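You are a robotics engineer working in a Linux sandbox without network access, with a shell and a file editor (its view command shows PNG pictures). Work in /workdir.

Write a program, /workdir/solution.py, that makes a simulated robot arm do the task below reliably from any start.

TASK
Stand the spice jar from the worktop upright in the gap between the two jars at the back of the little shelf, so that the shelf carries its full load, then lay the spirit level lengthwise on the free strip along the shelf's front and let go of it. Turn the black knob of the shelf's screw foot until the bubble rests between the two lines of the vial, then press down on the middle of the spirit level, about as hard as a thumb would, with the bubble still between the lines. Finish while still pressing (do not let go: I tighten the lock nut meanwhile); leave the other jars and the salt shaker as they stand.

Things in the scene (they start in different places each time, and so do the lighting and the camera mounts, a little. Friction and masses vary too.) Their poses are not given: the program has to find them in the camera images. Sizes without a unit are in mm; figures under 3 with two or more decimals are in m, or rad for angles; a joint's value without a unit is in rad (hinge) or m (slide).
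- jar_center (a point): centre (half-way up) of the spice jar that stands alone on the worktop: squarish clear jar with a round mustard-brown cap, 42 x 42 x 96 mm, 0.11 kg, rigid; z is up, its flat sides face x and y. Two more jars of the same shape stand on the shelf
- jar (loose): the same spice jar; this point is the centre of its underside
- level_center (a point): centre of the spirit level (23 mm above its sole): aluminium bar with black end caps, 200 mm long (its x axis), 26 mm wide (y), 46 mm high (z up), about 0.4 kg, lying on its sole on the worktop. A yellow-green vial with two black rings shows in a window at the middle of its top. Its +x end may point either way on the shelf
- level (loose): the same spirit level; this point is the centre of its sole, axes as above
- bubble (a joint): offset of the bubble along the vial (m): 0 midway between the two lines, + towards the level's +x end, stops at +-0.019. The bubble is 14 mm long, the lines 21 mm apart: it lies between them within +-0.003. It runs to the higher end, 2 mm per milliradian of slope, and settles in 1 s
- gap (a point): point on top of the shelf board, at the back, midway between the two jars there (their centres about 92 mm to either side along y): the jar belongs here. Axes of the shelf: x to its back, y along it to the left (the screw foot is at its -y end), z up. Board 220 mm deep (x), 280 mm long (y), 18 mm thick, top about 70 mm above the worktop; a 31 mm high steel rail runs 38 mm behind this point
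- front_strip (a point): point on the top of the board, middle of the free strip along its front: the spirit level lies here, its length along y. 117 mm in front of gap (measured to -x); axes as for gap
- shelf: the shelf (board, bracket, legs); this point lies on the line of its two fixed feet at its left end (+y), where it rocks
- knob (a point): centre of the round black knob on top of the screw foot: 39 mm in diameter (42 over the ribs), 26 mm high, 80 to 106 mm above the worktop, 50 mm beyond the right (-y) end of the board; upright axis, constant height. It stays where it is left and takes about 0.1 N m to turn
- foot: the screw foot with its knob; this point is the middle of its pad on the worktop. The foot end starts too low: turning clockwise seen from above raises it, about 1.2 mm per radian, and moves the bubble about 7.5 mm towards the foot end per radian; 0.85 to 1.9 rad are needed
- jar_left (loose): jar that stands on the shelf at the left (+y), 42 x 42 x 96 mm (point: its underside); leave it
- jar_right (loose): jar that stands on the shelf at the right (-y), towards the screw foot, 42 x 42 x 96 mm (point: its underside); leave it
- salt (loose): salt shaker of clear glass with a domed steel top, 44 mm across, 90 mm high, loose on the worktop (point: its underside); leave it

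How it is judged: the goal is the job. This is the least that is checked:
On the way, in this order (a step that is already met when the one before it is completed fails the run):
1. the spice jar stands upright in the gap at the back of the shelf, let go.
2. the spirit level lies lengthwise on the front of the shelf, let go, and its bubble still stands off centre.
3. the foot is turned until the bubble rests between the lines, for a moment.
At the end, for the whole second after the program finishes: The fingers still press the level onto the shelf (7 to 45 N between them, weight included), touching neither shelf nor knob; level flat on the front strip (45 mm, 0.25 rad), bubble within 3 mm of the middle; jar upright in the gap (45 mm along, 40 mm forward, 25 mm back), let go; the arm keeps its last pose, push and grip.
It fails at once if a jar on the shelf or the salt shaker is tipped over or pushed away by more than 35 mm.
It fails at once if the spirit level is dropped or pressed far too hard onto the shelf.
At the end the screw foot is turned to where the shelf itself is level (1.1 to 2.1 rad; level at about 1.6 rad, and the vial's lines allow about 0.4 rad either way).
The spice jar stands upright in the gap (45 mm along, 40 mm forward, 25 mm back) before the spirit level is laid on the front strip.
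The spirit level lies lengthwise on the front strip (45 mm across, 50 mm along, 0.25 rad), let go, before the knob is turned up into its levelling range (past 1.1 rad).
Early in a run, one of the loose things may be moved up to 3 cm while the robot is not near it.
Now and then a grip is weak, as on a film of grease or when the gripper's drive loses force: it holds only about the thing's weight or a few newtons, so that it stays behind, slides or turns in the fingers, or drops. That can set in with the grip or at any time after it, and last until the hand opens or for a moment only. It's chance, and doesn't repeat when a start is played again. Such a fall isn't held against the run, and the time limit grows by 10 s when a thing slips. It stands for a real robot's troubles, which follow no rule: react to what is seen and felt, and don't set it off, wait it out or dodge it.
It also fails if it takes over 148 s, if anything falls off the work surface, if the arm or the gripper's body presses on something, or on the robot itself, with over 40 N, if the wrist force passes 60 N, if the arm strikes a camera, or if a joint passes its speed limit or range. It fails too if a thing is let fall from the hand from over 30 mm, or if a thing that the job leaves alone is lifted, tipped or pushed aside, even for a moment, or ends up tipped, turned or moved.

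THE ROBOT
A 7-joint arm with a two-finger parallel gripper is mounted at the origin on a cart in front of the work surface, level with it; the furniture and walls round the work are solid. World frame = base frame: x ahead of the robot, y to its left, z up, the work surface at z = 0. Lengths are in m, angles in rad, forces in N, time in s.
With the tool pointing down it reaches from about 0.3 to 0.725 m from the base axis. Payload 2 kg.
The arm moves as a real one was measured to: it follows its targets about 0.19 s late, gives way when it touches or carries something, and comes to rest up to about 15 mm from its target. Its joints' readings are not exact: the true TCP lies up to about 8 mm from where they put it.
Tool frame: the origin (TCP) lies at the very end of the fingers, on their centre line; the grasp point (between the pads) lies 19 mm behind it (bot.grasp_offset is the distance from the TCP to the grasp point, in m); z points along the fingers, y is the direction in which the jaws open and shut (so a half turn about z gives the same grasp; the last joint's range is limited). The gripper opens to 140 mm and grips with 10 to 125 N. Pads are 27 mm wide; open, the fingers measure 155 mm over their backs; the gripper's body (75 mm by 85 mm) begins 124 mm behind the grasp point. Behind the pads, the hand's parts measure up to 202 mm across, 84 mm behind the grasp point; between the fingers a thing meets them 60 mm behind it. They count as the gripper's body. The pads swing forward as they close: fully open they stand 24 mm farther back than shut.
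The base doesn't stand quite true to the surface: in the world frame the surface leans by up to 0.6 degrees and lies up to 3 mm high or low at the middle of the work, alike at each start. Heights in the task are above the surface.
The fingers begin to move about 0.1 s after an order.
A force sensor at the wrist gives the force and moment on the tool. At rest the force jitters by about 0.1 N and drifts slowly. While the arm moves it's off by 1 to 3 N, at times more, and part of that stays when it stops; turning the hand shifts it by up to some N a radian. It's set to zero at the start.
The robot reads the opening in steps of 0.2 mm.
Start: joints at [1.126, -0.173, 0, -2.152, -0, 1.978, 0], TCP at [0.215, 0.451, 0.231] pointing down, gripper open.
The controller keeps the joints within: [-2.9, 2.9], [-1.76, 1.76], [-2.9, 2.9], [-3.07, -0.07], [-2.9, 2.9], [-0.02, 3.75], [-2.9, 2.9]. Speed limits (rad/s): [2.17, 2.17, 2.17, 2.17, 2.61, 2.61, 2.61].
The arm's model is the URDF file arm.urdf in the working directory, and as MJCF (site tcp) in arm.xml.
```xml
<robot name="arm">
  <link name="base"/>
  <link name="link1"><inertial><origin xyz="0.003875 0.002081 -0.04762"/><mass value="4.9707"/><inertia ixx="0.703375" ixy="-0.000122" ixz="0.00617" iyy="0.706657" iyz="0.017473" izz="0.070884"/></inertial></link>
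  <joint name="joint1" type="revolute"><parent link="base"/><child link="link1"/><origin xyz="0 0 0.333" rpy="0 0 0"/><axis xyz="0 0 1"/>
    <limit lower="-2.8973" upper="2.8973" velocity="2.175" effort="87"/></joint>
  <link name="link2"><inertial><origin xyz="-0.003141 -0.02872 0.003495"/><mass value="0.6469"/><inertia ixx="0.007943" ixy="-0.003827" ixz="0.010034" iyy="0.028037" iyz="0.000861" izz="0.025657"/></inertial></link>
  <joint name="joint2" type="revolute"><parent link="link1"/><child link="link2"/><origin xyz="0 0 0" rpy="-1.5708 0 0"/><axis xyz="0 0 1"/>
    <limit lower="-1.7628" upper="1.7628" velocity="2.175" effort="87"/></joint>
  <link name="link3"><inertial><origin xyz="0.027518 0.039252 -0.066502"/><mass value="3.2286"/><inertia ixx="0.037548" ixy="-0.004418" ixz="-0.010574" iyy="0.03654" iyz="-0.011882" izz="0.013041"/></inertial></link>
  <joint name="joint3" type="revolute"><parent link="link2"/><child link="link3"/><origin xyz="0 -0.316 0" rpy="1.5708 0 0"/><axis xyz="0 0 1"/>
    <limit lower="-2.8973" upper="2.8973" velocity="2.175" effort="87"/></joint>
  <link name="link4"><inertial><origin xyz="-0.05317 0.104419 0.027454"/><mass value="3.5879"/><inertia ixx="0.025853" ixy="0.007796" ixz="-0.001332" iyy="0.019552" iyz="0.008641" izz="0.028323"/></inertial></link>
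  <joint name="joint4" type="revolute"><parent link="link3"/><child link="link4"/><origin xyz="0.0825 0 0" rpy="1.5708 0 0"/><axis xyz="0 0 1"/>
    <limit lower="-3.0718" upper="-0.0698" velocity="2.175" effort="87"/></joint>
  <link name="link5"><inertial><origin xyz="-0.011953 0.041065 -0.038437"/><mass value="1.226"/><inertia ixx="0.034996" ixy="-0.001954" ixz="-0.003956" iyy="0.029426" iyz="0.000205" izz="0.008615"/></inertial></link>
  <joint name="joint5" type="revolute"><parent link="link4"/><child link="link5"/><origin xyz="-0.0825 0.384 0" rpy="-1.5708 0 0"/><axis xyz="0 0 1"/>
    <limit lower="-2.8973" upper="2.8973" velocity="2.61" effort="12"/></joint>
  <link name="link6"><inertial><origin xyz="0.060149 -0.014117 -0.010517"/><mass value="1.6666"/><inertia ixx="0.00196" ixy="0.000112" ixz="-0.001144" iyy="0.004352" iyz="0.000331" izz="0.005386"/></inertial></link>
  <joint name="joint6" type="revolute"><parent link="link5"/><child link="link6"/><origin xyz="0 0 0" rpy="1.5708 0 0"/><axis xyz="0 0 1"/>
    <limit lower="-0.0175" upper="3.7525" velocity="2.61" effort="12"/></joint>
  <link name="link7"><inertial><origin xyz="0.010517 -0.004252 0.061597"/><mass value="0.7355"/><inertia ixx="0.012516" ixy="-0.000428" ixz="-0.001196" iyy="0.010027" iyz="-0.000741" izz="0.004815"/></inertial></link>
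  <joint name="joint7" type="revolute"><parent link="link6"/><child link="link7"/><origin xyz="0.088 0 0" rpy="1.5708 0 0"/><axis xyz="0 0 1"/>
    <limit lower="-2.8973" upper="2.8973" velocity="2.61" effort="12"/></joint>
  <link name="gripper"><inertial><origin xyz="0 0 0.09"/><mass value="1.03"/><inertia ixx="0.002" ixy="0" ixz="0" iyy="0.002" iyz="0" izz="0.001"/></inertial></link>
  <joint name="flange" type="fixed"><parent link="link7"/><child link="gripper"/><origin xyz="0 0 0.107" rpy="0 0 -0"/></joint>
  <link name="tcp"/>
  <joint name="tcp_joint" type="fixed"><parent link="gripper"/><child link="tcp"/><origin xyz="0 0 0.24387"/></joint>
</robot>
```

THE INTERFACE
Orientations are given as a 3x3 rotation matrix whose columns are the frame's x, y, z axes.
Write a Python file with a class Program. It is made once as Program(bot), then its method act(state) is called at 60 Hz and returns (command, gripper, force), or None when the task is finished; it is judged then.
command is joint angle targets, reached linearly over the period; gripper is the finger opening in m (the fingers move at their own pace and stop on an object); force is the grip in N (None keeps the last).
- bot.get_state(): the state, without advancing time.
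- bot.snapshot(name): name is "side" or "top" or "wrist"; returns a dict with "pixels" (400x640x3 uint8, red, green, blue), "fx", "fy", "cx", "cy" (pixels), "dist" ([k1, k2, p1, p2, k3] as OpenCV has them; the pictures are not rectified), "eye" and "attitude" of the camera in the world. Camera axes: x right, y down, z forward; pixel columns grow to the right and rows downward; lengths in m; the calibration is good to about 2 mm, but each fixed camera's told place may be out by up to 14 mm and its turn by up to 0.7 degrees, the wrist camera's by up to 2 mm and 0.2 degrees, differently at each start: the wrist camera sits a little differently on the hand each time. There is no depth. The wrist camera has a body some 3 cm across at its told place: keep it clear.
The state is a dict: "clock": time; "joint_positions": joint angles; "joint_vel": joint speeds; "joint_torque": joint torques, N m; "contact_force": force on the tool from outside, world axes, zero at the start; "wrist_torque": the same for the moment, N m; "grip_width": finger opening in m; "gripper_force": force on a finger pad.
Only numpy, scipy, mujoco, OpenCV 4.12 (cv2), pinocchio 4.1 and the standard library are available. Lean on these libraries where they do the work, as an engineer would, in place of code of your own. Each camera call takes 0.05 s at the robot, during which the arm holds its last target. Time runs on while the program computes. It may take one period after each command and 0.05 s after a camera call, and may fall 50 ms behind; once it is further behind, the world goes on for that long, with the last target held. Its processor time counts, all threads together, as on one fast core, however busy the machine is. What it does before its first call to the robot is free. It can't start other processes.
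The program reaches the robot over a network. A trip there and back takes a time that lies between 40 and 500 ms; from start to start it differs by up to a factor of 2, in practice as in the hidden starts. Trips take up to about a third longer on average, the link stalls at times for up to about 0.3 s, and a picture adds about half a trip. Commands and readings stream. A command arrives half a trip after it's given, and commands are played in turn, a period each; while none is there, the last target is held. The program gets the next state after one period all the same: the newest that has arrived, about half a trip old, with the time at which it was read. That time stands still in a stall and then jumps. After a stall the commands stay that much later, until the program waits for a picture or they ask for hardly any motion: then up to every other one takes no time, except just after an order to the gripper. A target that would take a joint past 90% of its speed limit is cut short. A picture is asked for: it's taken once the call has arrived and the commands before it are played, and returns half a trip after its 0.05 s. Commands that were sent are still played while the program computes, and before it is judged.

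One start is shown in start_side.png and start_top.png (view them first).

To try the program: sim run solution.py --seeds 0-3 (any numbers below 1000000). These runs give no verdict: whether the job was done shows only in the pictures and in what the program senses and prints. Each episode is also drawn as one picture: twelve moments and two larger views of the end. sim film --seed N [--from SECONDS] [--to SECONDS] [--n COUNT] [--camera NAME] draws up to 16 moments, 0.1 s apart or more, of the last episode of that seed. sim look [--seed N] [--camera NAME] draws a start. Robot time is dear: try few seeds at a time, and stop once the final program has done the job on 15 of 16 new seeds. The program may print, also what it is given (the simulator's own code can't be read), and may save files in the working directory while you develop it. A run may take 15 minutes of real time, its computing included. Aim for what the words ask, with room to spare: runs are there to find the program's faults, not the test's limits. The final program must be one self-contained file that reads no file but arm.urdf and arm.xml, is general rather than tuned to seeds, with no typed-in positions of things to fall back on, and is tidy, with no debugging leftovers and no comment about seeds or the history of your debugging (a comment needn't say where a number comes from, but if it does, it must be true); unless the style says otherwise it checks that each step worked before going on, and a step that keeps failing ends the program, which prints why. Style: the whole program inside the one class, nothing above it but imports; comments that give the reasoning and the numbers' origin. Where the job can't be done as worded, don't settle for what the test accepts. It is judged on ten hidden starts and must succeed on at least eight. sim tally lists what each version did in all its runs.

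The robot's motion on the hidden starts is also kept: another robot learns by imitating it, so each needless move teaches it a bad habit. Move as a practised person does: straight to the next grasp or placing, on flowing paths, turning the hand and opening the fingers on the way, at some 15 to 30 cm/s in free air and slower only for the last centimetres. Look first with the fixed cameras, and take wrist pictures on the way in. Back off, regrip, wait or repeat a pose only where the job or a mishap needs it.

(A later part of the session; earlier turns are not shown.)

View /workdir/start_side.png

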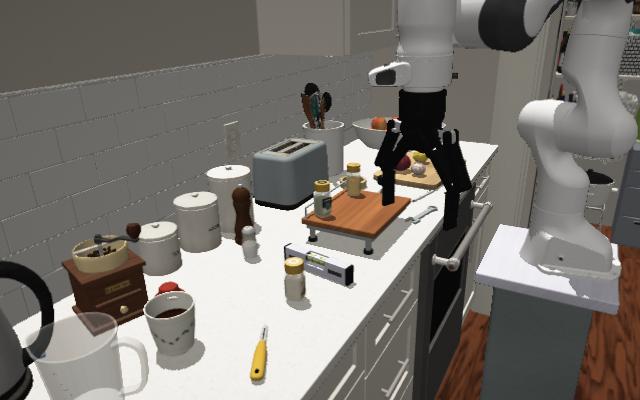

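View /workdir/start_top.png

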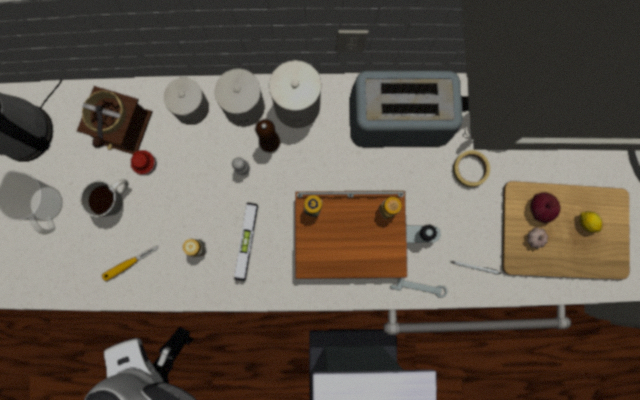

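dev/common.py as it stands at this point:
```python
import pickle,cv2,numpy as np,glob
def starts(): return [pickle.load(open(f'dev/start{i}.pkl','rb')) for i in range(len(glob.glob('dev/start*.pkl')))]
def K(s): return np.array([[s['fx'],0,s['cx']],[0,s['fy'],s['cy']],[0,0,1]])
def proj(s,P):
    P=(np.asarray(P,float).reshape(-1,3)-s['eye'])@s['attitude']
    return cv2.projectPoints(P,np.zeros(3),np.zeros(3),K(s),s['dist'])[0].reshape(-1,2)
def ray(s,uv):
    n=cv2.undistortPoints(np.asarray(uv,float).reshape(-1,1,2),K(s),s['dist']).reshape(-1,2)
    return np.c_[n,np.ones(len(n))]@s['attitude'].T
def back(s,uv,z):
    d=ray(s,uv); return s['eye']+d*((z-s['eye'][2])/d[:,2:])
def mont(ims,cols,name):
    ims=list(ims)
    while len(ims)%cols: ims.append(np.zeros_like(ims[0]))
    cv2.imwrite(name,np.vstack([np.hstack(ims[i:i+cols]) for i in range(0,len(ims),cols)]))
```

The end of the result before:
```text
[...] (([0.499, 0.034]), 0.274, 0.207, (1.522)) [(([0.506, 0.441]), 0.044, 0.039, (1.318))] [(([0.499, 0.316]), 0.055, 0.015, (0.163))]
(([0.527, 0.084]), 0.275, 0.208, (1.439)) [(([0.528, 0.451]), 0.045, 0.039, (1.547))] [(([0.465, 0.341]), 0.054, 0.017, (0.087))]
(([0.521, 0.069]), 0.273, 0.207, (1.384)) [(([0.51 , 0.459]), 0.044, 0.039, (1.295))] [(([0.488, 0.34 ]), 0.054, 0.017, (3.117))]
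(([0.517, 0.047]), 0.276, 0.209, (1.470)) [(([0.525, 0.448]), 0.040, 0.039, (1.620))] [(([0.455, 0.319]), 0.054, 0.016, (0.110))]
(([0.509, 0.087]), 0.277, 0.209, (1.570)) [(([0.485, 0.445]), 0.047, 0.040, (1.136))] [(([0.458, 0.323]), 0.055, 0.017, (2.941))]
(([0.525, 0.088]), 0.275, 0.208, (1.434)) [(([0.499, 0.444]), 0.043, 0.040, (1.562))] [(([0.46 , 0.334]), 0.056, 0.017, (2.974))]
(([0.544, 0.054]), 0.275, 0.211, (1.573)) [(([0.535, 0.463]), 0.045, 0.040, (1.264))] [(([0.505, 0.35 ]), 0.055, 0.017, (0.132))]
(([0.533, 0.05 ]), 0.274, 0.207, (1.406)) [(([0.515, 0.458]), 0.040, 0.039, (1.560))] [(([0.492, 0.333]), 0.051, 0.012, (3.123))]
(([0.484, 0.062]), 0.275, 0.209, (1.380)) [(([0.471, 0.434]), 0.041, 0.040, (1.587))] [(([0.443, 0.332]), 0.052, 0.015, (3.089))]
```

```bash
cd /workdir; sim run dev/probe1.py --seeds 0; sim run dev/probe1.py --seeds 5; cat > dev/a3.py <<'E'
from common import *
import sys
for k in (0,1):
    log,pics=pickle.load(open(f'dev/p1_{k}.pkl','rb'))
    mont([p[1]['pixels'][...,::-1] for p in pics[1:]],3,f'dev/o{k}.png')
E
python3 dev/a3.py
```

View /workdir/dev/o0.png

View /workdir/dev/o1.png

```text
seed 0: ran (32.92 s)
  peaks (forces smoothed over 0.04 s; joint_speed as a share of its limit): {'wrist_N': 1.59, 'joint_speed': 0.68}
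  printed:
    (array([0.52770563, 0.04859947]), 0.2757034912109375, 0.20914613342285157, np.float64(1.3639976070924995)) [(array([0.48573096, 0.45151181]), 0.044267051696777346, 0.03871331405639648, np.float64(1.5731227415681084))] [(array([0.46417737, 0.33765048]), 0.05316388320922852, 0.014969110488891602, np.float64(0.06401469440547887))]
    [0.486 0.452 0.17 ] err mm [ 3.7 -1.1  0.8] rot [ 0.01  -0.016  0.013] dq [ 0.0042 -0.0146 -0.009  -0.0241 -0.0002  0.0285 -0.0171] F [ 1.4 -1.2 -0. ] [-0.02  0.06 -0.02]
    [0.486 0.452 0.13 ] err mm [ 0.9 -3.8  3.3] rot [-0.011  0.007  0.013] dq [ 0.0042  0.0038 -0.009   0.0172 -0.0002 -0.0258 -0.0166] F [ 1.4 -1.2  0.1] [ 0.03  0.01 -0.01]
    [0.464 0.338 0.13 ] err mm [2.9 0.7 0.1] rot [-0.011  0.012 -0.014] dq [ 0.0075  0.0221 -0.009   0.0339 -0.0001 -0.0281  0.0129] F [ 1.4 -1.3 -0.2] [ 0.02 -0.   -0.02]
    [0.464 0.338 0.075] err mm [-0.4 -1.9  2.7] rot [-0.009  0.009 -0.014] dq [ 0.0075  0.0025 -0.009   0.0146 -0.0001 -0.0251  0.0129] F [ 1.3 -1.3  0. ] [ 0.02  0.02 -0.01]
    [0.464 0.338 0.075] err mm [-0.1 -1.6  2.8] rot [-0.009  0.008 -0.014] dq [ 0.0075  0.0025 -0.009   0.0146 -0.0001 -0.0239  0.013 ] F [-0.9  0.1 -0. ] [ 0.02 -0.01  0.  ]
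    [0.464 0.338 0.22 ] err mm [  6.    2.6 -16.7] rot [ 0.007 -0.014  0.215] dq [ 0.0066  0.0138 -0.009  -0.0298 -0.      0.0597 -0.2178] F [ 1.3 -1.5 -0.4] [-0.02  0.06 -0.03]
    [0.528 0.049 0.22 ] err mm [5.5 0.8 0.6] rot [ 0.001  0.001 -0.012] dq [ 0.0102  0.0168 -0.0099  0.0211  0.     -0.0049  0.0119] F [ 1.5 -1.6  0.1] [ 0.    0.05 -0.02]
    [ 0.489 -0.137  0.22 ] err mm [ 5.3 -0.1  0.4] rot [ 0.003  0.007 -0.013] dq [ 0.0121  0.023  -0.0098  0.0282  0.0001 -0.0132  0.0151] F [-0.4  0.2  0. ] [-0.01  0.02  0.  ]
    [ 0.489 -0.137  0.14 ] err mm [-0.9  1.6  1.8] rot [ 0.005  0.014 -0.013] dq [ 0.0122  0.0073 -0.0098  0.0172  0.     -0.025   0.015 ] F [-0.3  0.2  0.2] [-0.01  0.01 -0.  ]
    [ 0.489 -0.137  0.19 ] err mm [ 7.7 -1.3 -4.1] rot [-0.003 -0.016  0.015] dq [ 0.0111  0.0116 -0.0098 -0.0018  0.0001  0.0294 -0.0139] F [ 1.6 -1.5 -0. ] [ 0.01  0.1  -0.02]
seed 0 drawn, picture: /workdir/pics/film_13_0.png
1 run
seed 5: ran (32.3 s)
  peaks (forces smoothed over 0.04 s; joint_speed as a share of its limit): {'wrist_N': 1.43, 'joint_speed': 0.68}
  printed:
    (array([0.52651343, 0.08412593]), 0.27584878540039065, 0.208831787109375, np.float64(1.4391136635348385)) [(array([0.52750769, 0.45084784]), 0.04508103942871094, 0.03949961471557617, np.float64(1.54702881248843))] [(array([0.46479276, 0.34107675]), 0.054436519622802736, 0.017506742477416994, np.float64(0.08787583546901864))]
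    [0.528 0.451 0.17 ] err mm [ 3.8 -1.8  1.1] rot [ 0.008 -0.017  0.013] dq [ 0.0041 -0.0164 -0.0095 -0.027  -0.0002  0.0289 -0.0172] F [ 0.8 -0.2  0. ] [ 0.    0.07 -0.01]
    [0.528 0.451 0.13 ] err mm [ 1.  -4.3  3.2] rot [-0.011  0.006  0.013] dq [ 0.0041  0.0042 -0.0095  0.0178 -0.0002 -0.0255 -0.0167] F [ 1.  -0.3 -0. ] [ 0.05  0.01 -0.02]
    [0.465 0.341 0.13 ] err mm [2.6 0.8 0.2] rot [-0.011  0.012 -0.014] dq [ 0.0085  0.0216 -0.0095  0.0336 -0.0001 -0.0281  0.0132] F [ 1.  -0.2 -0.2] [ 0.06 -0.   -0.03]
    [0.465 0.341 0.075] err mm [-0.6 -1.7  2.7] rot [-0.009  0.009 -0.014] dq [ 0.0085  0.0025 -0.0095  0.0147 -0.0001 -0.0251  0.0132] F [ 0.9 -0.2  0. ] [ 0.05  0.01 -0.02]
    [0.465 0.341 0.075] err mm [-0.2 -1.4  2.8] rot [-0.009  0.008 -0.014] dq [ 0.0085  0.0025 -0.0095  0.0147 -0.0001 -0.0239  0.0132] F [-0.2 -0.4  0. ] [ 0.01 -0.02  0.  ]
    [0.465 0.341 0.22 ] err mm [  6.1   2.5 -14.9] rot [ 0.008 -0.014  0.185] dq [ 0.0069  0.0123 -0.0095 -0.0269 -0.      0.0555 -0.1879] F [ 0.9 -0.6  0.5] [-0.01  0.06 -0.03]
    [0.527 0.084 0.22 ] err mm [7.3 1.  0.3] rot [ 0.     0.001 -0.013] dq [ 0.0092  0.0224 -0.0096  0.0271  0.     -0.0052  0.0122] F [ 0.9 -0.3  0. ] [ 0.03  0.04 -0.02]
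    [ 0.502 -0.104  0.22 ] err mm [5.  0.2 0.4] rot [ 0.003  0.008 -0.013] dq [ 0.0116  0.0225 -0.0096  0.0279  0.0001 -0.0136  0.0149] F [-0.  -0.1 -0.2] [-0.02  0.01  0.  ]
    [ 0.502 -0.104  0.14 ] err mm [-1.   1.4  1.8] rot [ 0.003  0.015 -0.013] dq [ 0.0116  0.0075 -0.0096  0.0175  0.     -0.025   0.0148] F [-0.1 -0.3  0. ] [-0.03 -0.    0.01]
    [ 0.502 -0.104  0.19 ] err mm [ 7.8 -0.9 -4.1] rot [-0.002 -0.016  0.015] dq [ 0.0106  0.0116 -0.0096 -0.0017  0.0001  0.0294 -0.014 ] F [ 0.7 -0.5 -0.1] [ 0.03  0.1  -0.02]
seed 5 drawn, picture: /workdir/pics/film_14_5.png
1 run
```

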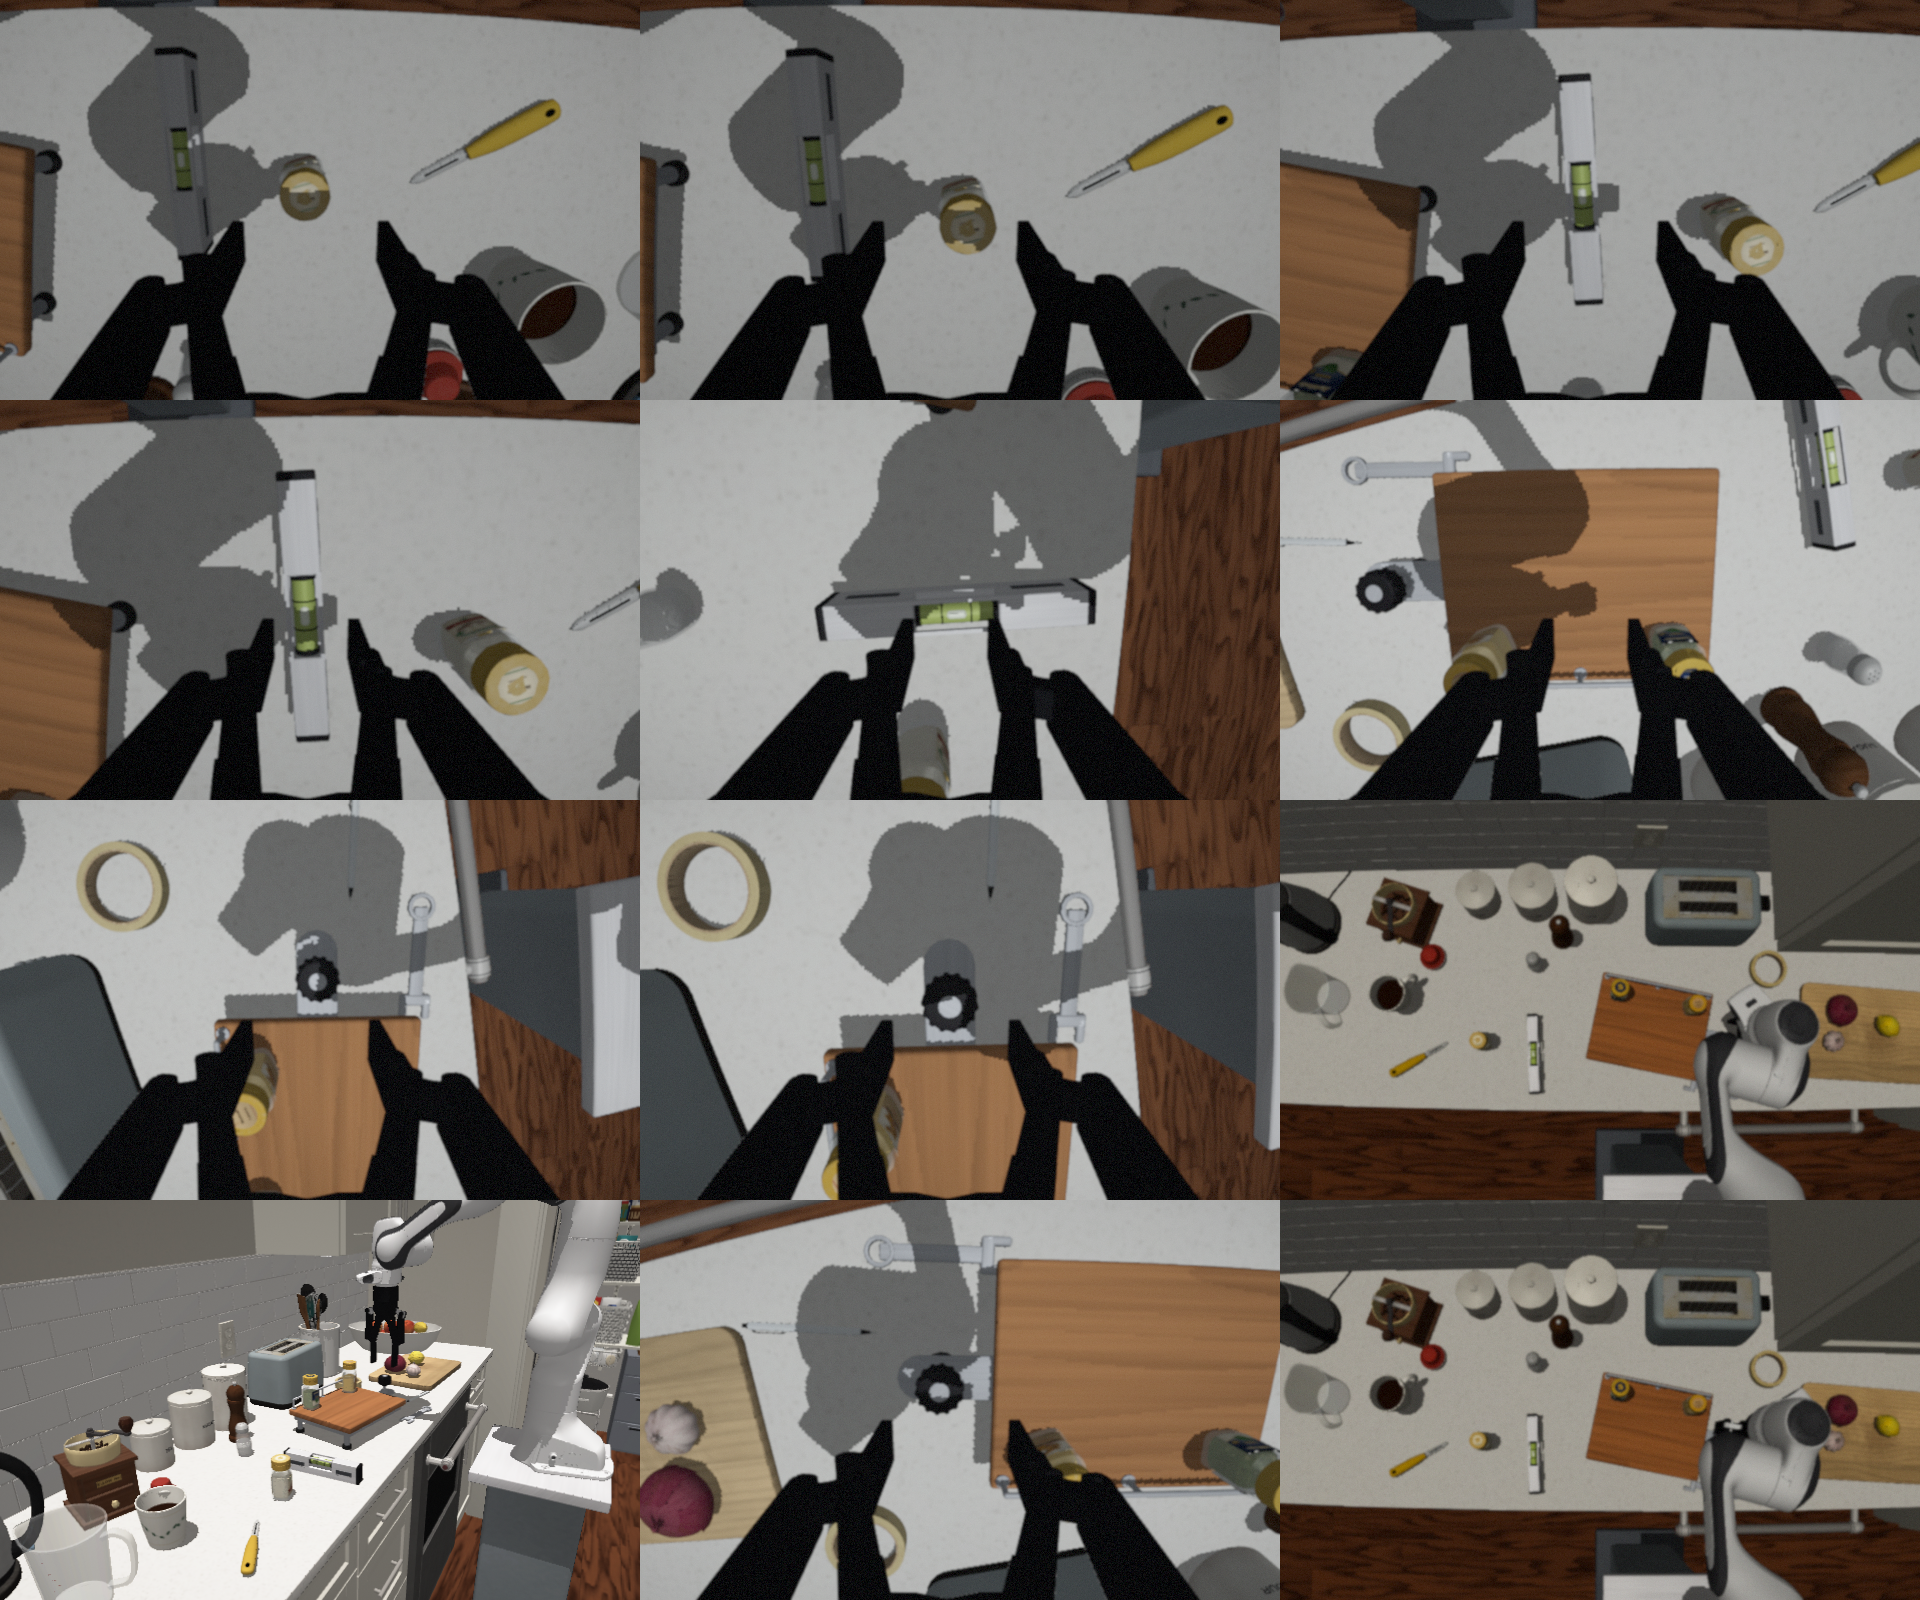

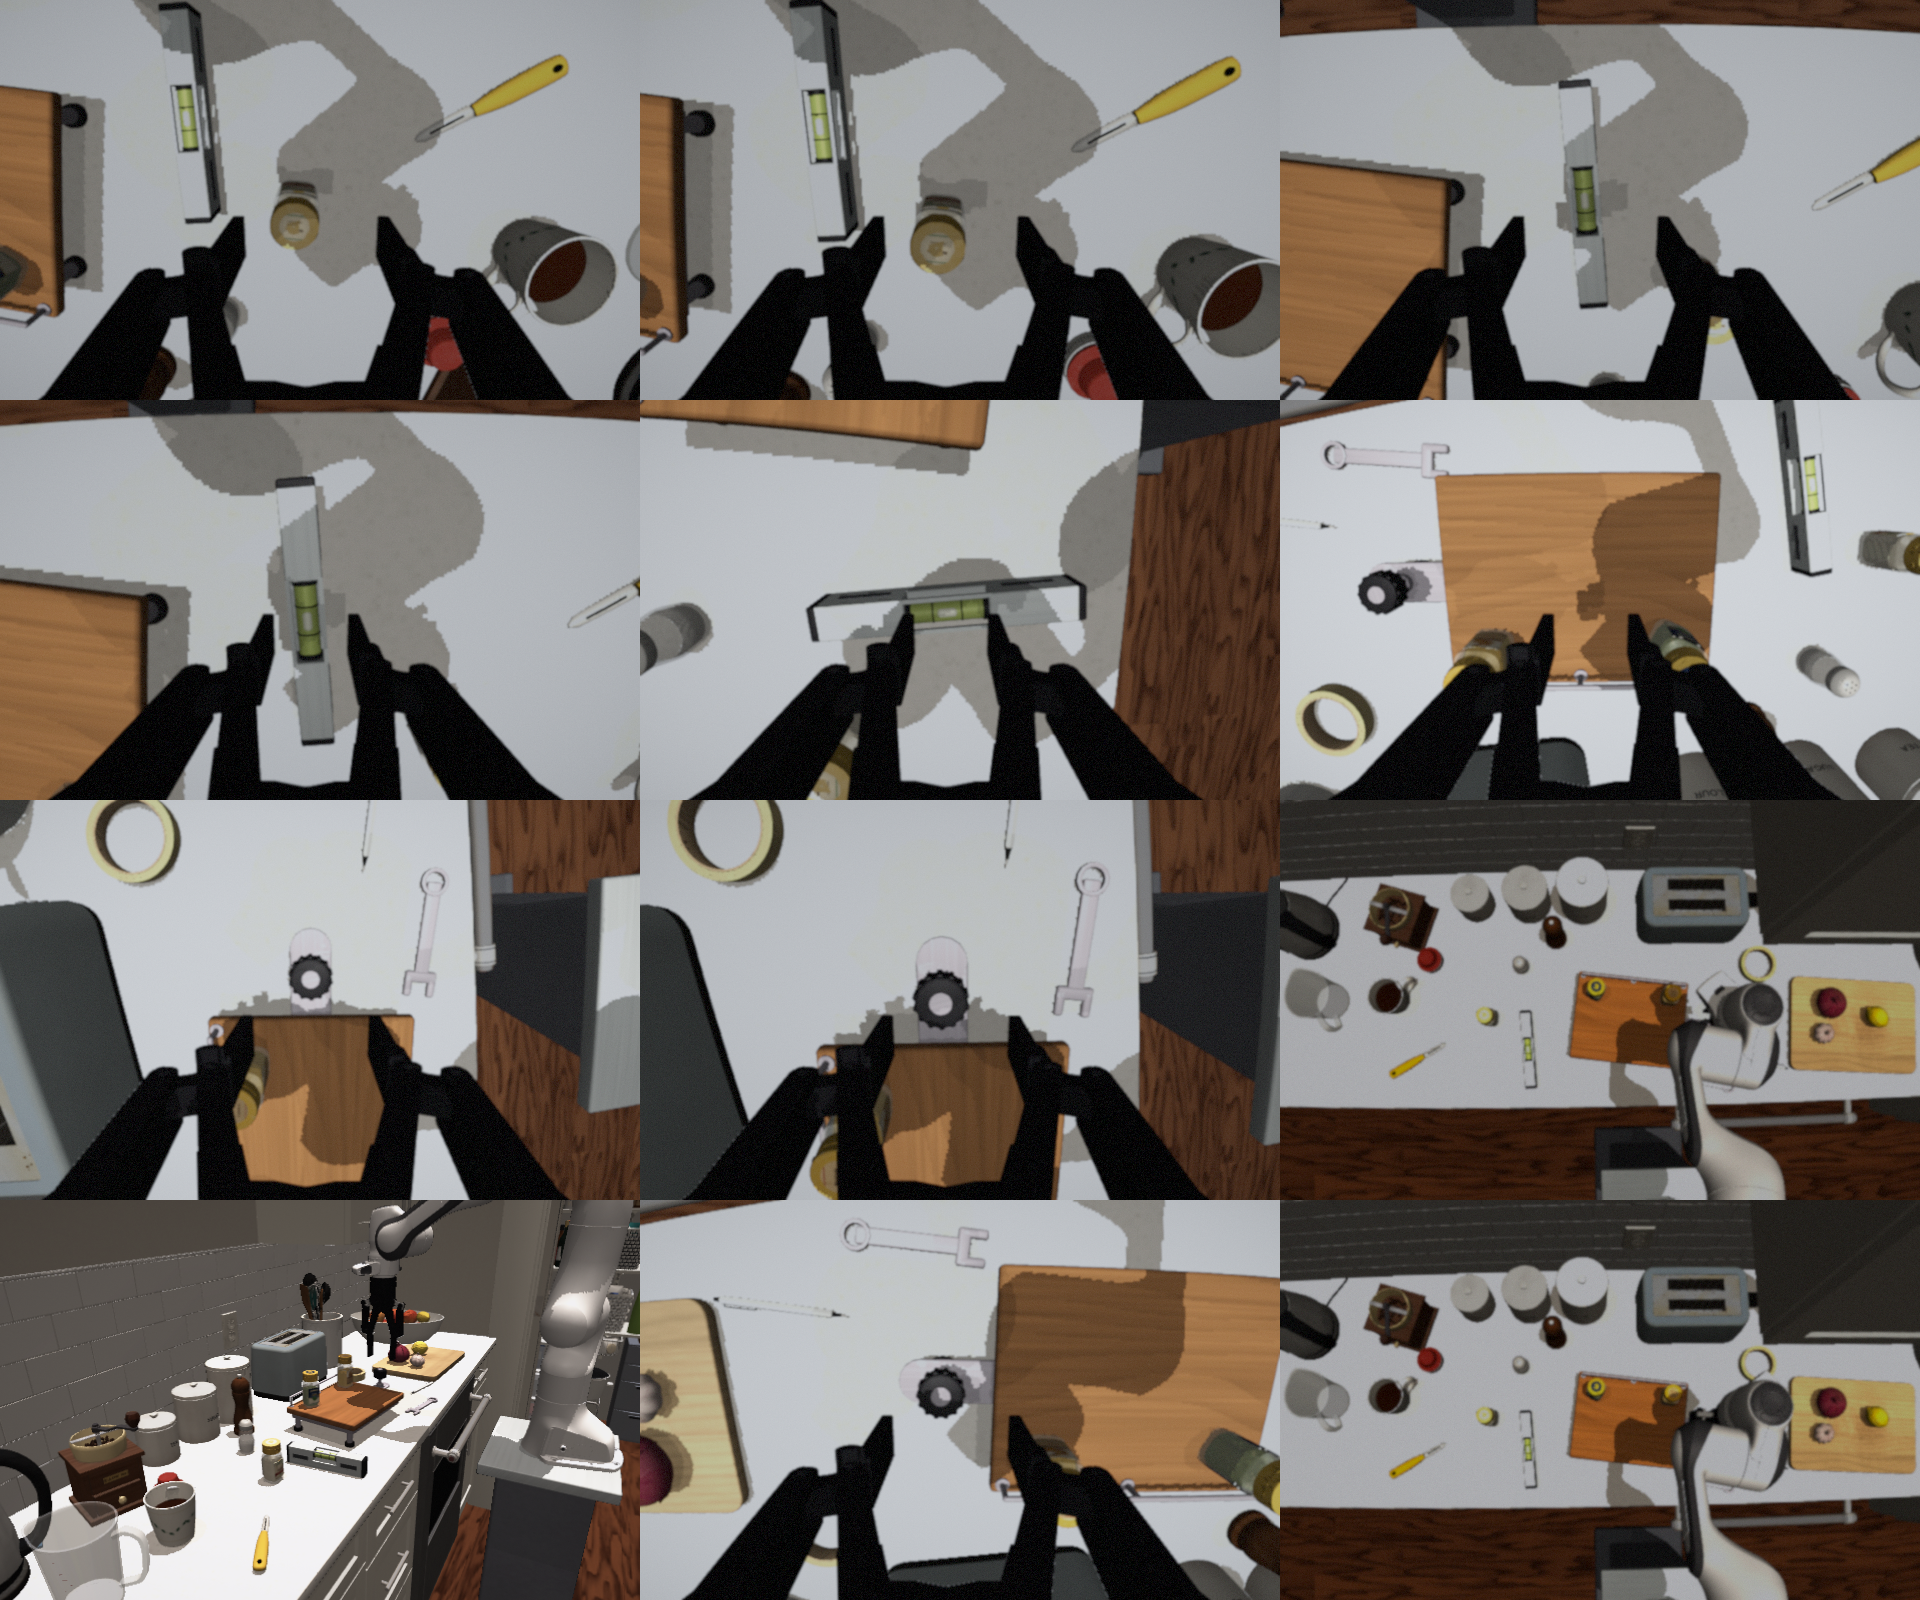

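```bash
cd /workdir; cat > dev/a4.py <<'E'
from common import *
import mujoco
np.set_printoptions(precision=3,suppress=True,linewidth=160)
ims=[]
for k in (0,1):
    log,pics=pickle.load(open(f'dev/p1_{k}.pkl','rb'))
    for i,(u,v) in [(2,(325,225) if k==0 else (300,235)),(4,(305,218)),(5,(312,210)),(8,(305,200))]:
        ims.append(cv2.resize(cv2.convertScaleAbs(pics[i][1]['pixels'][v-60:v+60,u-60:u+60,::-1],alpha=1.3),None,fx=4,fy=4,interpolation=cv2.INTER_CUBIC))
mont(ims,4,'dev/o.png')
m=mujoco.MjModel.from_xml_path('arm.xml');d=mujoco.MjData(m)
log,pics=pickle.load(open(f'dev/p1_0.pkl','rb'))
t=np.array([l[0]['clock'] for l in log]);q=np.array([l[0]['joint_positions'] for l in log]);c=np.array([l[1] for l in log])
print(np.diff(t)[:200]*60)
for i in range(170,len(log),6):
    st=log[i][0]; d.qpos[:]=q[i]; d.qvel[:]=0; mujoco.mj_forward(m,d)
    if i<420: print(i,round(t[i],2),c[i]-q[i],st['joint_vel'],st['joint_torque']-d.qfrc_bias,st['grip_width'])
for n,s,st in pics:
    if n=='wrist':
        d.qpos[:]=st['joint_positions'];mujoco.mj_kinematics(m,d);R=d.site_xmat[0].reshape(3,3);print(R.T@(s['eye']-d.site_xpos[0])*1000)
E
python3 dev/a4.py
```

View /workdir/dev/o.png

```text
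[22.002  0.996  1.002  1.002  0.996  1.002  1.002  0.996  1.002  1.5    0.498  1.002  1.002  1.5    0.498  1.002  0.996  1.002  1.002  0.996  1.002  1.5
  0.498  1.5    0.504  0.996  1.002  1.002  0.996  1.002  1.002  1.5    0.498  1.002  1.5    0.498  1.002  0.996  1.002  1.5    1.002  0.498  1.5    0.498
  1.002  1.002  0.996  1.002  1.002  0.996  1.002  1.002  1.5    0.996  1.002  0.498  1.002  1.5    0.498  1.002  1.002  0.996  1.002  1.002  1.5    0.498
  1.002  0.996  1.002  1.002  0.996  1.002  1.002  0.996  1.5    0.504  0.996  1.002  1.5    0.498  1.002  1.002  0.996  1.002  1.5    0.498  1.5    0.504
  0.996  1.002  1.5    0.498  1.002  1.002  0.996  1.5    0.504  0.996  1.002  1.002  0.996  1.5    1.002  0.498  1.002  1.002  1.5    0.498  1.002  0.996
  1.5    0.504  0.996  1.002  1.002  0.996  1.002  1.5    0.498  1.002  1.002  0.996  1.002  1.002  0.996  1.002  1.5    0.498  1.002  1.5    0.498  1.002
  1.002  0.996  1.002  1.002  0.996  1.002  1.002  1.5    0.498  1.002  0.996  1.002  1.002  1.5    0.498  1.002  0.996  1.002  1.002  1.5    0.498  1.5
  0.498  1.5    0.504  0.996  1.5    0.504  1.5    0.498  1.002  1.5    0.996  0.504  0.996  1.002  1.002  0.996  1.002  1.5    0.498  1.002  1.002  0.996
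  1.002  1.002  0.996  1.002 31.998  0.504  0.996  1.002  1.5    0.498  1.002  1.002  0.996  1.002  1.002  0.996  1.002  1.002  0.996  1.002  1.002  0.996
  1.002  1.002]
170 3.18 [-0.004  0.015  0.009  0.024  0.    -0.029  0.017] [-0.003  0.001 -0.002  0.002  0.002 -0.     0.003] [ 0.312  0.962  0.942  0.306  0.206 -0.947  0.348] 0.079969
176 3.28 [-0.004  0.015  0.009  0.024  0.    -0.029  0.017] [ 0.001  0.003 -0.001  0.002  0.001  0.     0.002] [ 0.313  0.959  0.944  0.306  0.221 -0.94   0.35 ] 0.079969
182 3.89 [-0.004  0.015  0.009  0.024  0.    -0.028  0.017] [-0.001 -0.001  0.001  0.    -0.001 -0.002  0.   ] [ 0.317  0.962  0.941  0.309  0.211 -0.939  0.34 ] 0.079969
188 3.99 [-0.004  0.015  0.009  0.022  0.    -0.026  0.017] [ 0.002 -0.003  0.001  0.    -0.     0.    -0.   ] [ 0.315  0.96   0.937  0.307  0.207 -0.941  0.346] 0.079969
194 4.09 [-0.004  0.017  0.009  0.018  0.    -0.019  0.017] [-0.001  0.001  0.003 -0.001 -0.    -0.002 -0.001] [ 0.314  0.958  0.948  0.313  0.217 -0.935  0.349] 0.079969
200 4.19 [-0.004  0.021  0.009  0.009  0.    -0.007  0.017] [ 0.001  0.003  0.002  0.001  0.     0.001 -0.   ] [ 0.318  0.96   0.942  0.309  0.214 -0.942  0.349] 0.079969
206 4.29 [-0.004  0.026  0.009 -0.001  0.     0.008  0.017] [ 0.002 -0.001 -0.001  0.001 -0.002  0.001 -0.001] [ 0.307  0.991  0.942  0.285  0.213 -0.935  0.35 ] 0.079969
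212 4.39 [-0.004  0.032  0.009 -0.011  0.     0.025  0.017] [ 0.001  0.003  0.     0.001  0.001 -0.     0.002] [ 0.312  1.304  0.943  0.005  0.214 -0.897  0.353] 0.079969
218 4.5 [-0.004  0.037  0.009 -0.021  0.     0.04   0.017] [ 0.002  0.017 -0.     0.001  0.001  0.     0.001] [ 0.308  1.71   0.939 -0.479  0.21  -0.748  0.351] 0.079969
224 4.59 [-0.004  0.039  0.009 -0.027  0.     0.051  0.017] [-0.002  0.04   0.     0.001 -0.     0.001  0.001] [ 0.295  2.015  0.924 -0.991  0.208 -0.465  0.351] 0.079969
230 4.69 [-0.004  0.036  0.009 -0.031  0.     0.058  0.017] [ 0.002  0.072 -0.001  0.002 -0.    -0.001  0.001] [ 0.28   2.029  0.916 -1.443  0.209 -0.016  0.352] 0.079969
236 4.79 [-0.004  0.029  0.009 -0.033  0.     0.06   0.017] [-0.001  0.093 -0.002 -0.    -0.    -0.003 -0.   ] [ 0.267  1.724  0.897 -1.668  0.202  0.532  0.348] 0.079969
242 4.89 [-0.004  0.019  0.009 -0.031  0.     0.057  0.017] [-0.     0.093  0.001 -0.034 -0.002  0.087  0.   ] [ 0.261  1.352  0.895 -1.567  0.205  0.68   0.345] 0.079969
248 4.99 [-0.004  0.01   0.009 -0.026  0.     0.046  0.017] [ 0.     0.085 -0.002 -0.054  0.001  0.114 -0.   ] [ 0.268  0.744  0.898 -1.187  0.209  0.664  0.348] 0.079969
254 5.09 [-0.004  0.003  0.009 -0.021  0.     0.035  0.017] [-0.001  0.063 -0.    -0.045 -0.001  0.087 -0.   ] [ 0.266  0.192  0.909 -0.823  0.208  0.695  0.342] 0.079969
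260 5.19 [-0.004 -0.002  0.009 -0.018  0.     0.029  0.017] [-0.     0.034  0.001 -0.018  0.002  0.04   0.001] [ 0.265  0.007  0.906 -0.7    0.206  0.711  0.352] 0.079969
266 5.3 [-0.004 -0.004  0.009 -0.017  0.     0.027  0.017] [ 0.     0.004 -0.001 -0.002 -0.     0.004 -0.002] [ 0.274  0.367  0.91  -0.921  0.203  0.691  0.35 ] 0.079969
272 5.39 [-0.004 -0.004  0.009 -0.017  0.     0.026  0.017] [ 0.001  0.001  0.001  0.001 -0.002  0.004 -0.   ] [ 0.266  0.51   0.909 -1.03   0.209  0.644  0.343] 0.079969
278 5.5 [-0.004 -0.004  0.009 -0.017  0.     0.026  0.017] [ 0.002 -0.002  0.     0.003  0.001  0.003  0.001] [ 0.272  0.493  0.905 -1.011  0.206  0.657  0.347] 0.079969
284 5.59 [-0.004 -0.004  0.009 -0.017  0.     0.026  0.017] [-0.001  0.    -0.001 -0.001 -0.001 -0.    -0.001] [ 0.266  0.499  0.909 -1.018  0.211  0.643  0.349] 0.079969
290 5.69 [-0.004 -0.004  0.009 -0.017  0.     0.026  0.017] [-0.001  0.    -0.001  0.001  0.     0.002 -0.002] [ 0.271  0.505  0.905 -1.009  0.208  0.643  0.351] 0.079969
296 5.8 [-0.004 -0.004  0.009 -0.017  0.     0.026  0.017] [-0.003  0.     0.    -0.002 -0.     0.001  0.001] [ 0.269  0.499  0.904 -1.016  0.212  0.653  0.345] 0.079969
302 6.39 [-0.004 -0.004  0.009 -0.017  0.     0.026  0.017] [ 0.001 -0.003 -0.001  0.001  0.002  0.001  0.003] [ 0.271  0.499  0.912 -1.008  0.21   0.646  0.347] 0.079969
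308 6.49 [-0.005 -0.006  0.009 -0.021  0.     0.027  0.016] [-0.001 -0.002  0.001 -0.001  0.002  0.002 -0.002] [ 0.269  0.501  0.907 -1.015  0.21   0.65   0.351] 0.079969
314 6.6 [-0.008 -0.014  0.009 -0.033  0.     0.031  0.013] [ 0.002 -0.    -0.    -0.001 -0.001  0.002  0.   ] [ 0.271  0.502  0.909 -1.016  0.206  0.647  0.344] 0.079969
320 6.69 [-0.013 -0.029  0.009 -0.055  0.     0.039  0.007] [-0.     0.001  0.001 -0.002 -0.001 -0.001 -0.001] [ 0.27   0.496  0.909 -1.013  0.21   0.654  0.347] 0.079969
326 6.79 [-0.021 -0.051  0.009 -0.088  0.     0.05  -0.001] [ 0.001 -0.     0.001  0.001  0.001 -0.001  0.004] [ 0.252  0.493  0.895 -1.032  0.213  0.652  0.348] 0.079969
332 6.9 [-0.032 -0.078  0.009 -0.129  0.     0.063 -0.012] [-0.001  0.     0.002  0.001  0.002 -0.002  0.   ] [ 0.006  0.38   0.722 -1.237  0.195  0.648  0.342] 0.079969
338 6.99 [-0.045 -0.109  0.009 -0.174  0.     0.077 -0.025] [-0.007 -0.    -0.    -0.007  0.001  0.012 -0.001] [-0.477 -0.006  0.351 -1.609  0.158  0.632  0.296] 0.079969
344 7.09 [-0.058 -0.141  0.009 -0.218  0.     0.089 -0.039] [-0.027 -0.008 -0.001 -0.056 -0.     0.049  0.002] [-0.868 -1.068  0.041 -1.813  0.093  0.606  0.183] 0.079969
350 7.19 [-0.069 -0.17   0.009 -0.253  0.     0.096 -0.054] [-0.058 -0.067 -0.003 -0.156 -0.001  0.083  0.001] [-0.979 -1.968 -0.072 -1.615  0.007  0.601 -0.023] 0.079969
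356 7.29 [-0.076 -0.187  0.009 -0.272  0.     0.098 -0.069] [-0.09  -0.151 -0.    -0.268 -0.001  0.105  0.001] [-0.895 -2.307 -0.026 -1.454 -0.079  0.623 -0.314] 0.079969
362 7.39 [-0.078 -0.192  0.009 -0.274  0.     0.096 -0.078] [-0.119 -0.235 -0.001 -0.36  -0.001  0.118 -0.066] [-0.798 -2.172  0.001 -1.419 -0.109  0.625 -0.377] 0.079969
368 7.49 [-0.075 -0.185  0.009 -0.26   0.     0.091 -0.079] [-0.145 -0.294 -0.002 -0.427 -0.     0.124 -0.121] [-0.583 -1.805  0.124 -1.446 -0.106  0.628 -0.363] 0.079969
374 7.59 [-0.067 -0.166  0.009 -0.233  0.     0.082 -0.073] [-0.156 -0.321 -0.002 -0.454 -0.     0.128 -0.142] [-0.281 -1.407  0.329 -1.446 -0.09   0.632 -0.358] 0.079969
380 7.7 [-0.054 -0.138  0.009 -0.192  0.     0.071 -0.06 ] [-0.153 -0.321 -0.002 -0.446 -0.001  0.121 -0.15 ] [ 0.024 -1.075  0.556 -1.385 -0.089  0.65  -0.348] 0.079969
386 7.79 [-0.042 -0.111  0.009 -0.155  0.     0.061 -0.048] [-0.142 -0.299 -0.    -0.414  0.002  0.109 -0.139] [ 0.224 -0.865  0.724 -1.295 -0.084  0.662 -0.344] 0.079969
392 7.9 [-0.028 -0.081  0.009 -0.113  0.     0.05  -0.035] [-0.115 -0.256  0.    -0.347 -0.001  0.091 -0.117] [ 0.388 -0.71   0.883 -1.187 -0.075  0.674 -0.342] 0.079969
398 7.99 [-0.018 -0.06   0.009 -0.085  0.     0.043 -0.025] [-0.085 -0.209 -0.003 -0.275  0.     0.072 -0.088] [ 0.445 -0.628  0.972 -1.12  -0.075  0.682 -0.341] 0.079969
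404 8.09 [-0.012 -0.042  0.009 -0.061  0.     0.037 -0.018] [-0.051 -0.144  0.001 -0.189  0.002  0.048 -0.055] [ 0.41  -0.598  1.    -1.09  -0.073  0.684 -0.343] 0.079969
410 8.19 [-0.008 -0.031  0.009 -0.046  0.     0.033 -0.014] [-0.017 -0.087 -0.001 -0.113 -0.     0.03  -0.023] [ 0.259 -0.637  0.939 -1.128 -0.077  0.685 -0.342] 0.079969
416 8.29 [-0.007 -0.025  0.009 -0.038  0.     0.03  -0.013] [ 0.002 -0.038  0.003 -0.049  0.     0.014 -0.002] [ 0.02  -0.761  0.787 -1.238 -0.076  0.667 -0.344] 0.079969
[ -79.315   -2.265 -224.642]
[ -79.311   -2.264 -224.645]
[ -79.309   -2.258 -224.639]
[ -79.308   -2.259 -224.639]
[ -79.312   -2.255 -224.647]
[ -79.312   -2.26  -224.64 ]
[ -79.315   -2.258 -224.643]
[ -79.314   -2.262 -224.642]
[ -79.315   -2.267 -224.638]
```

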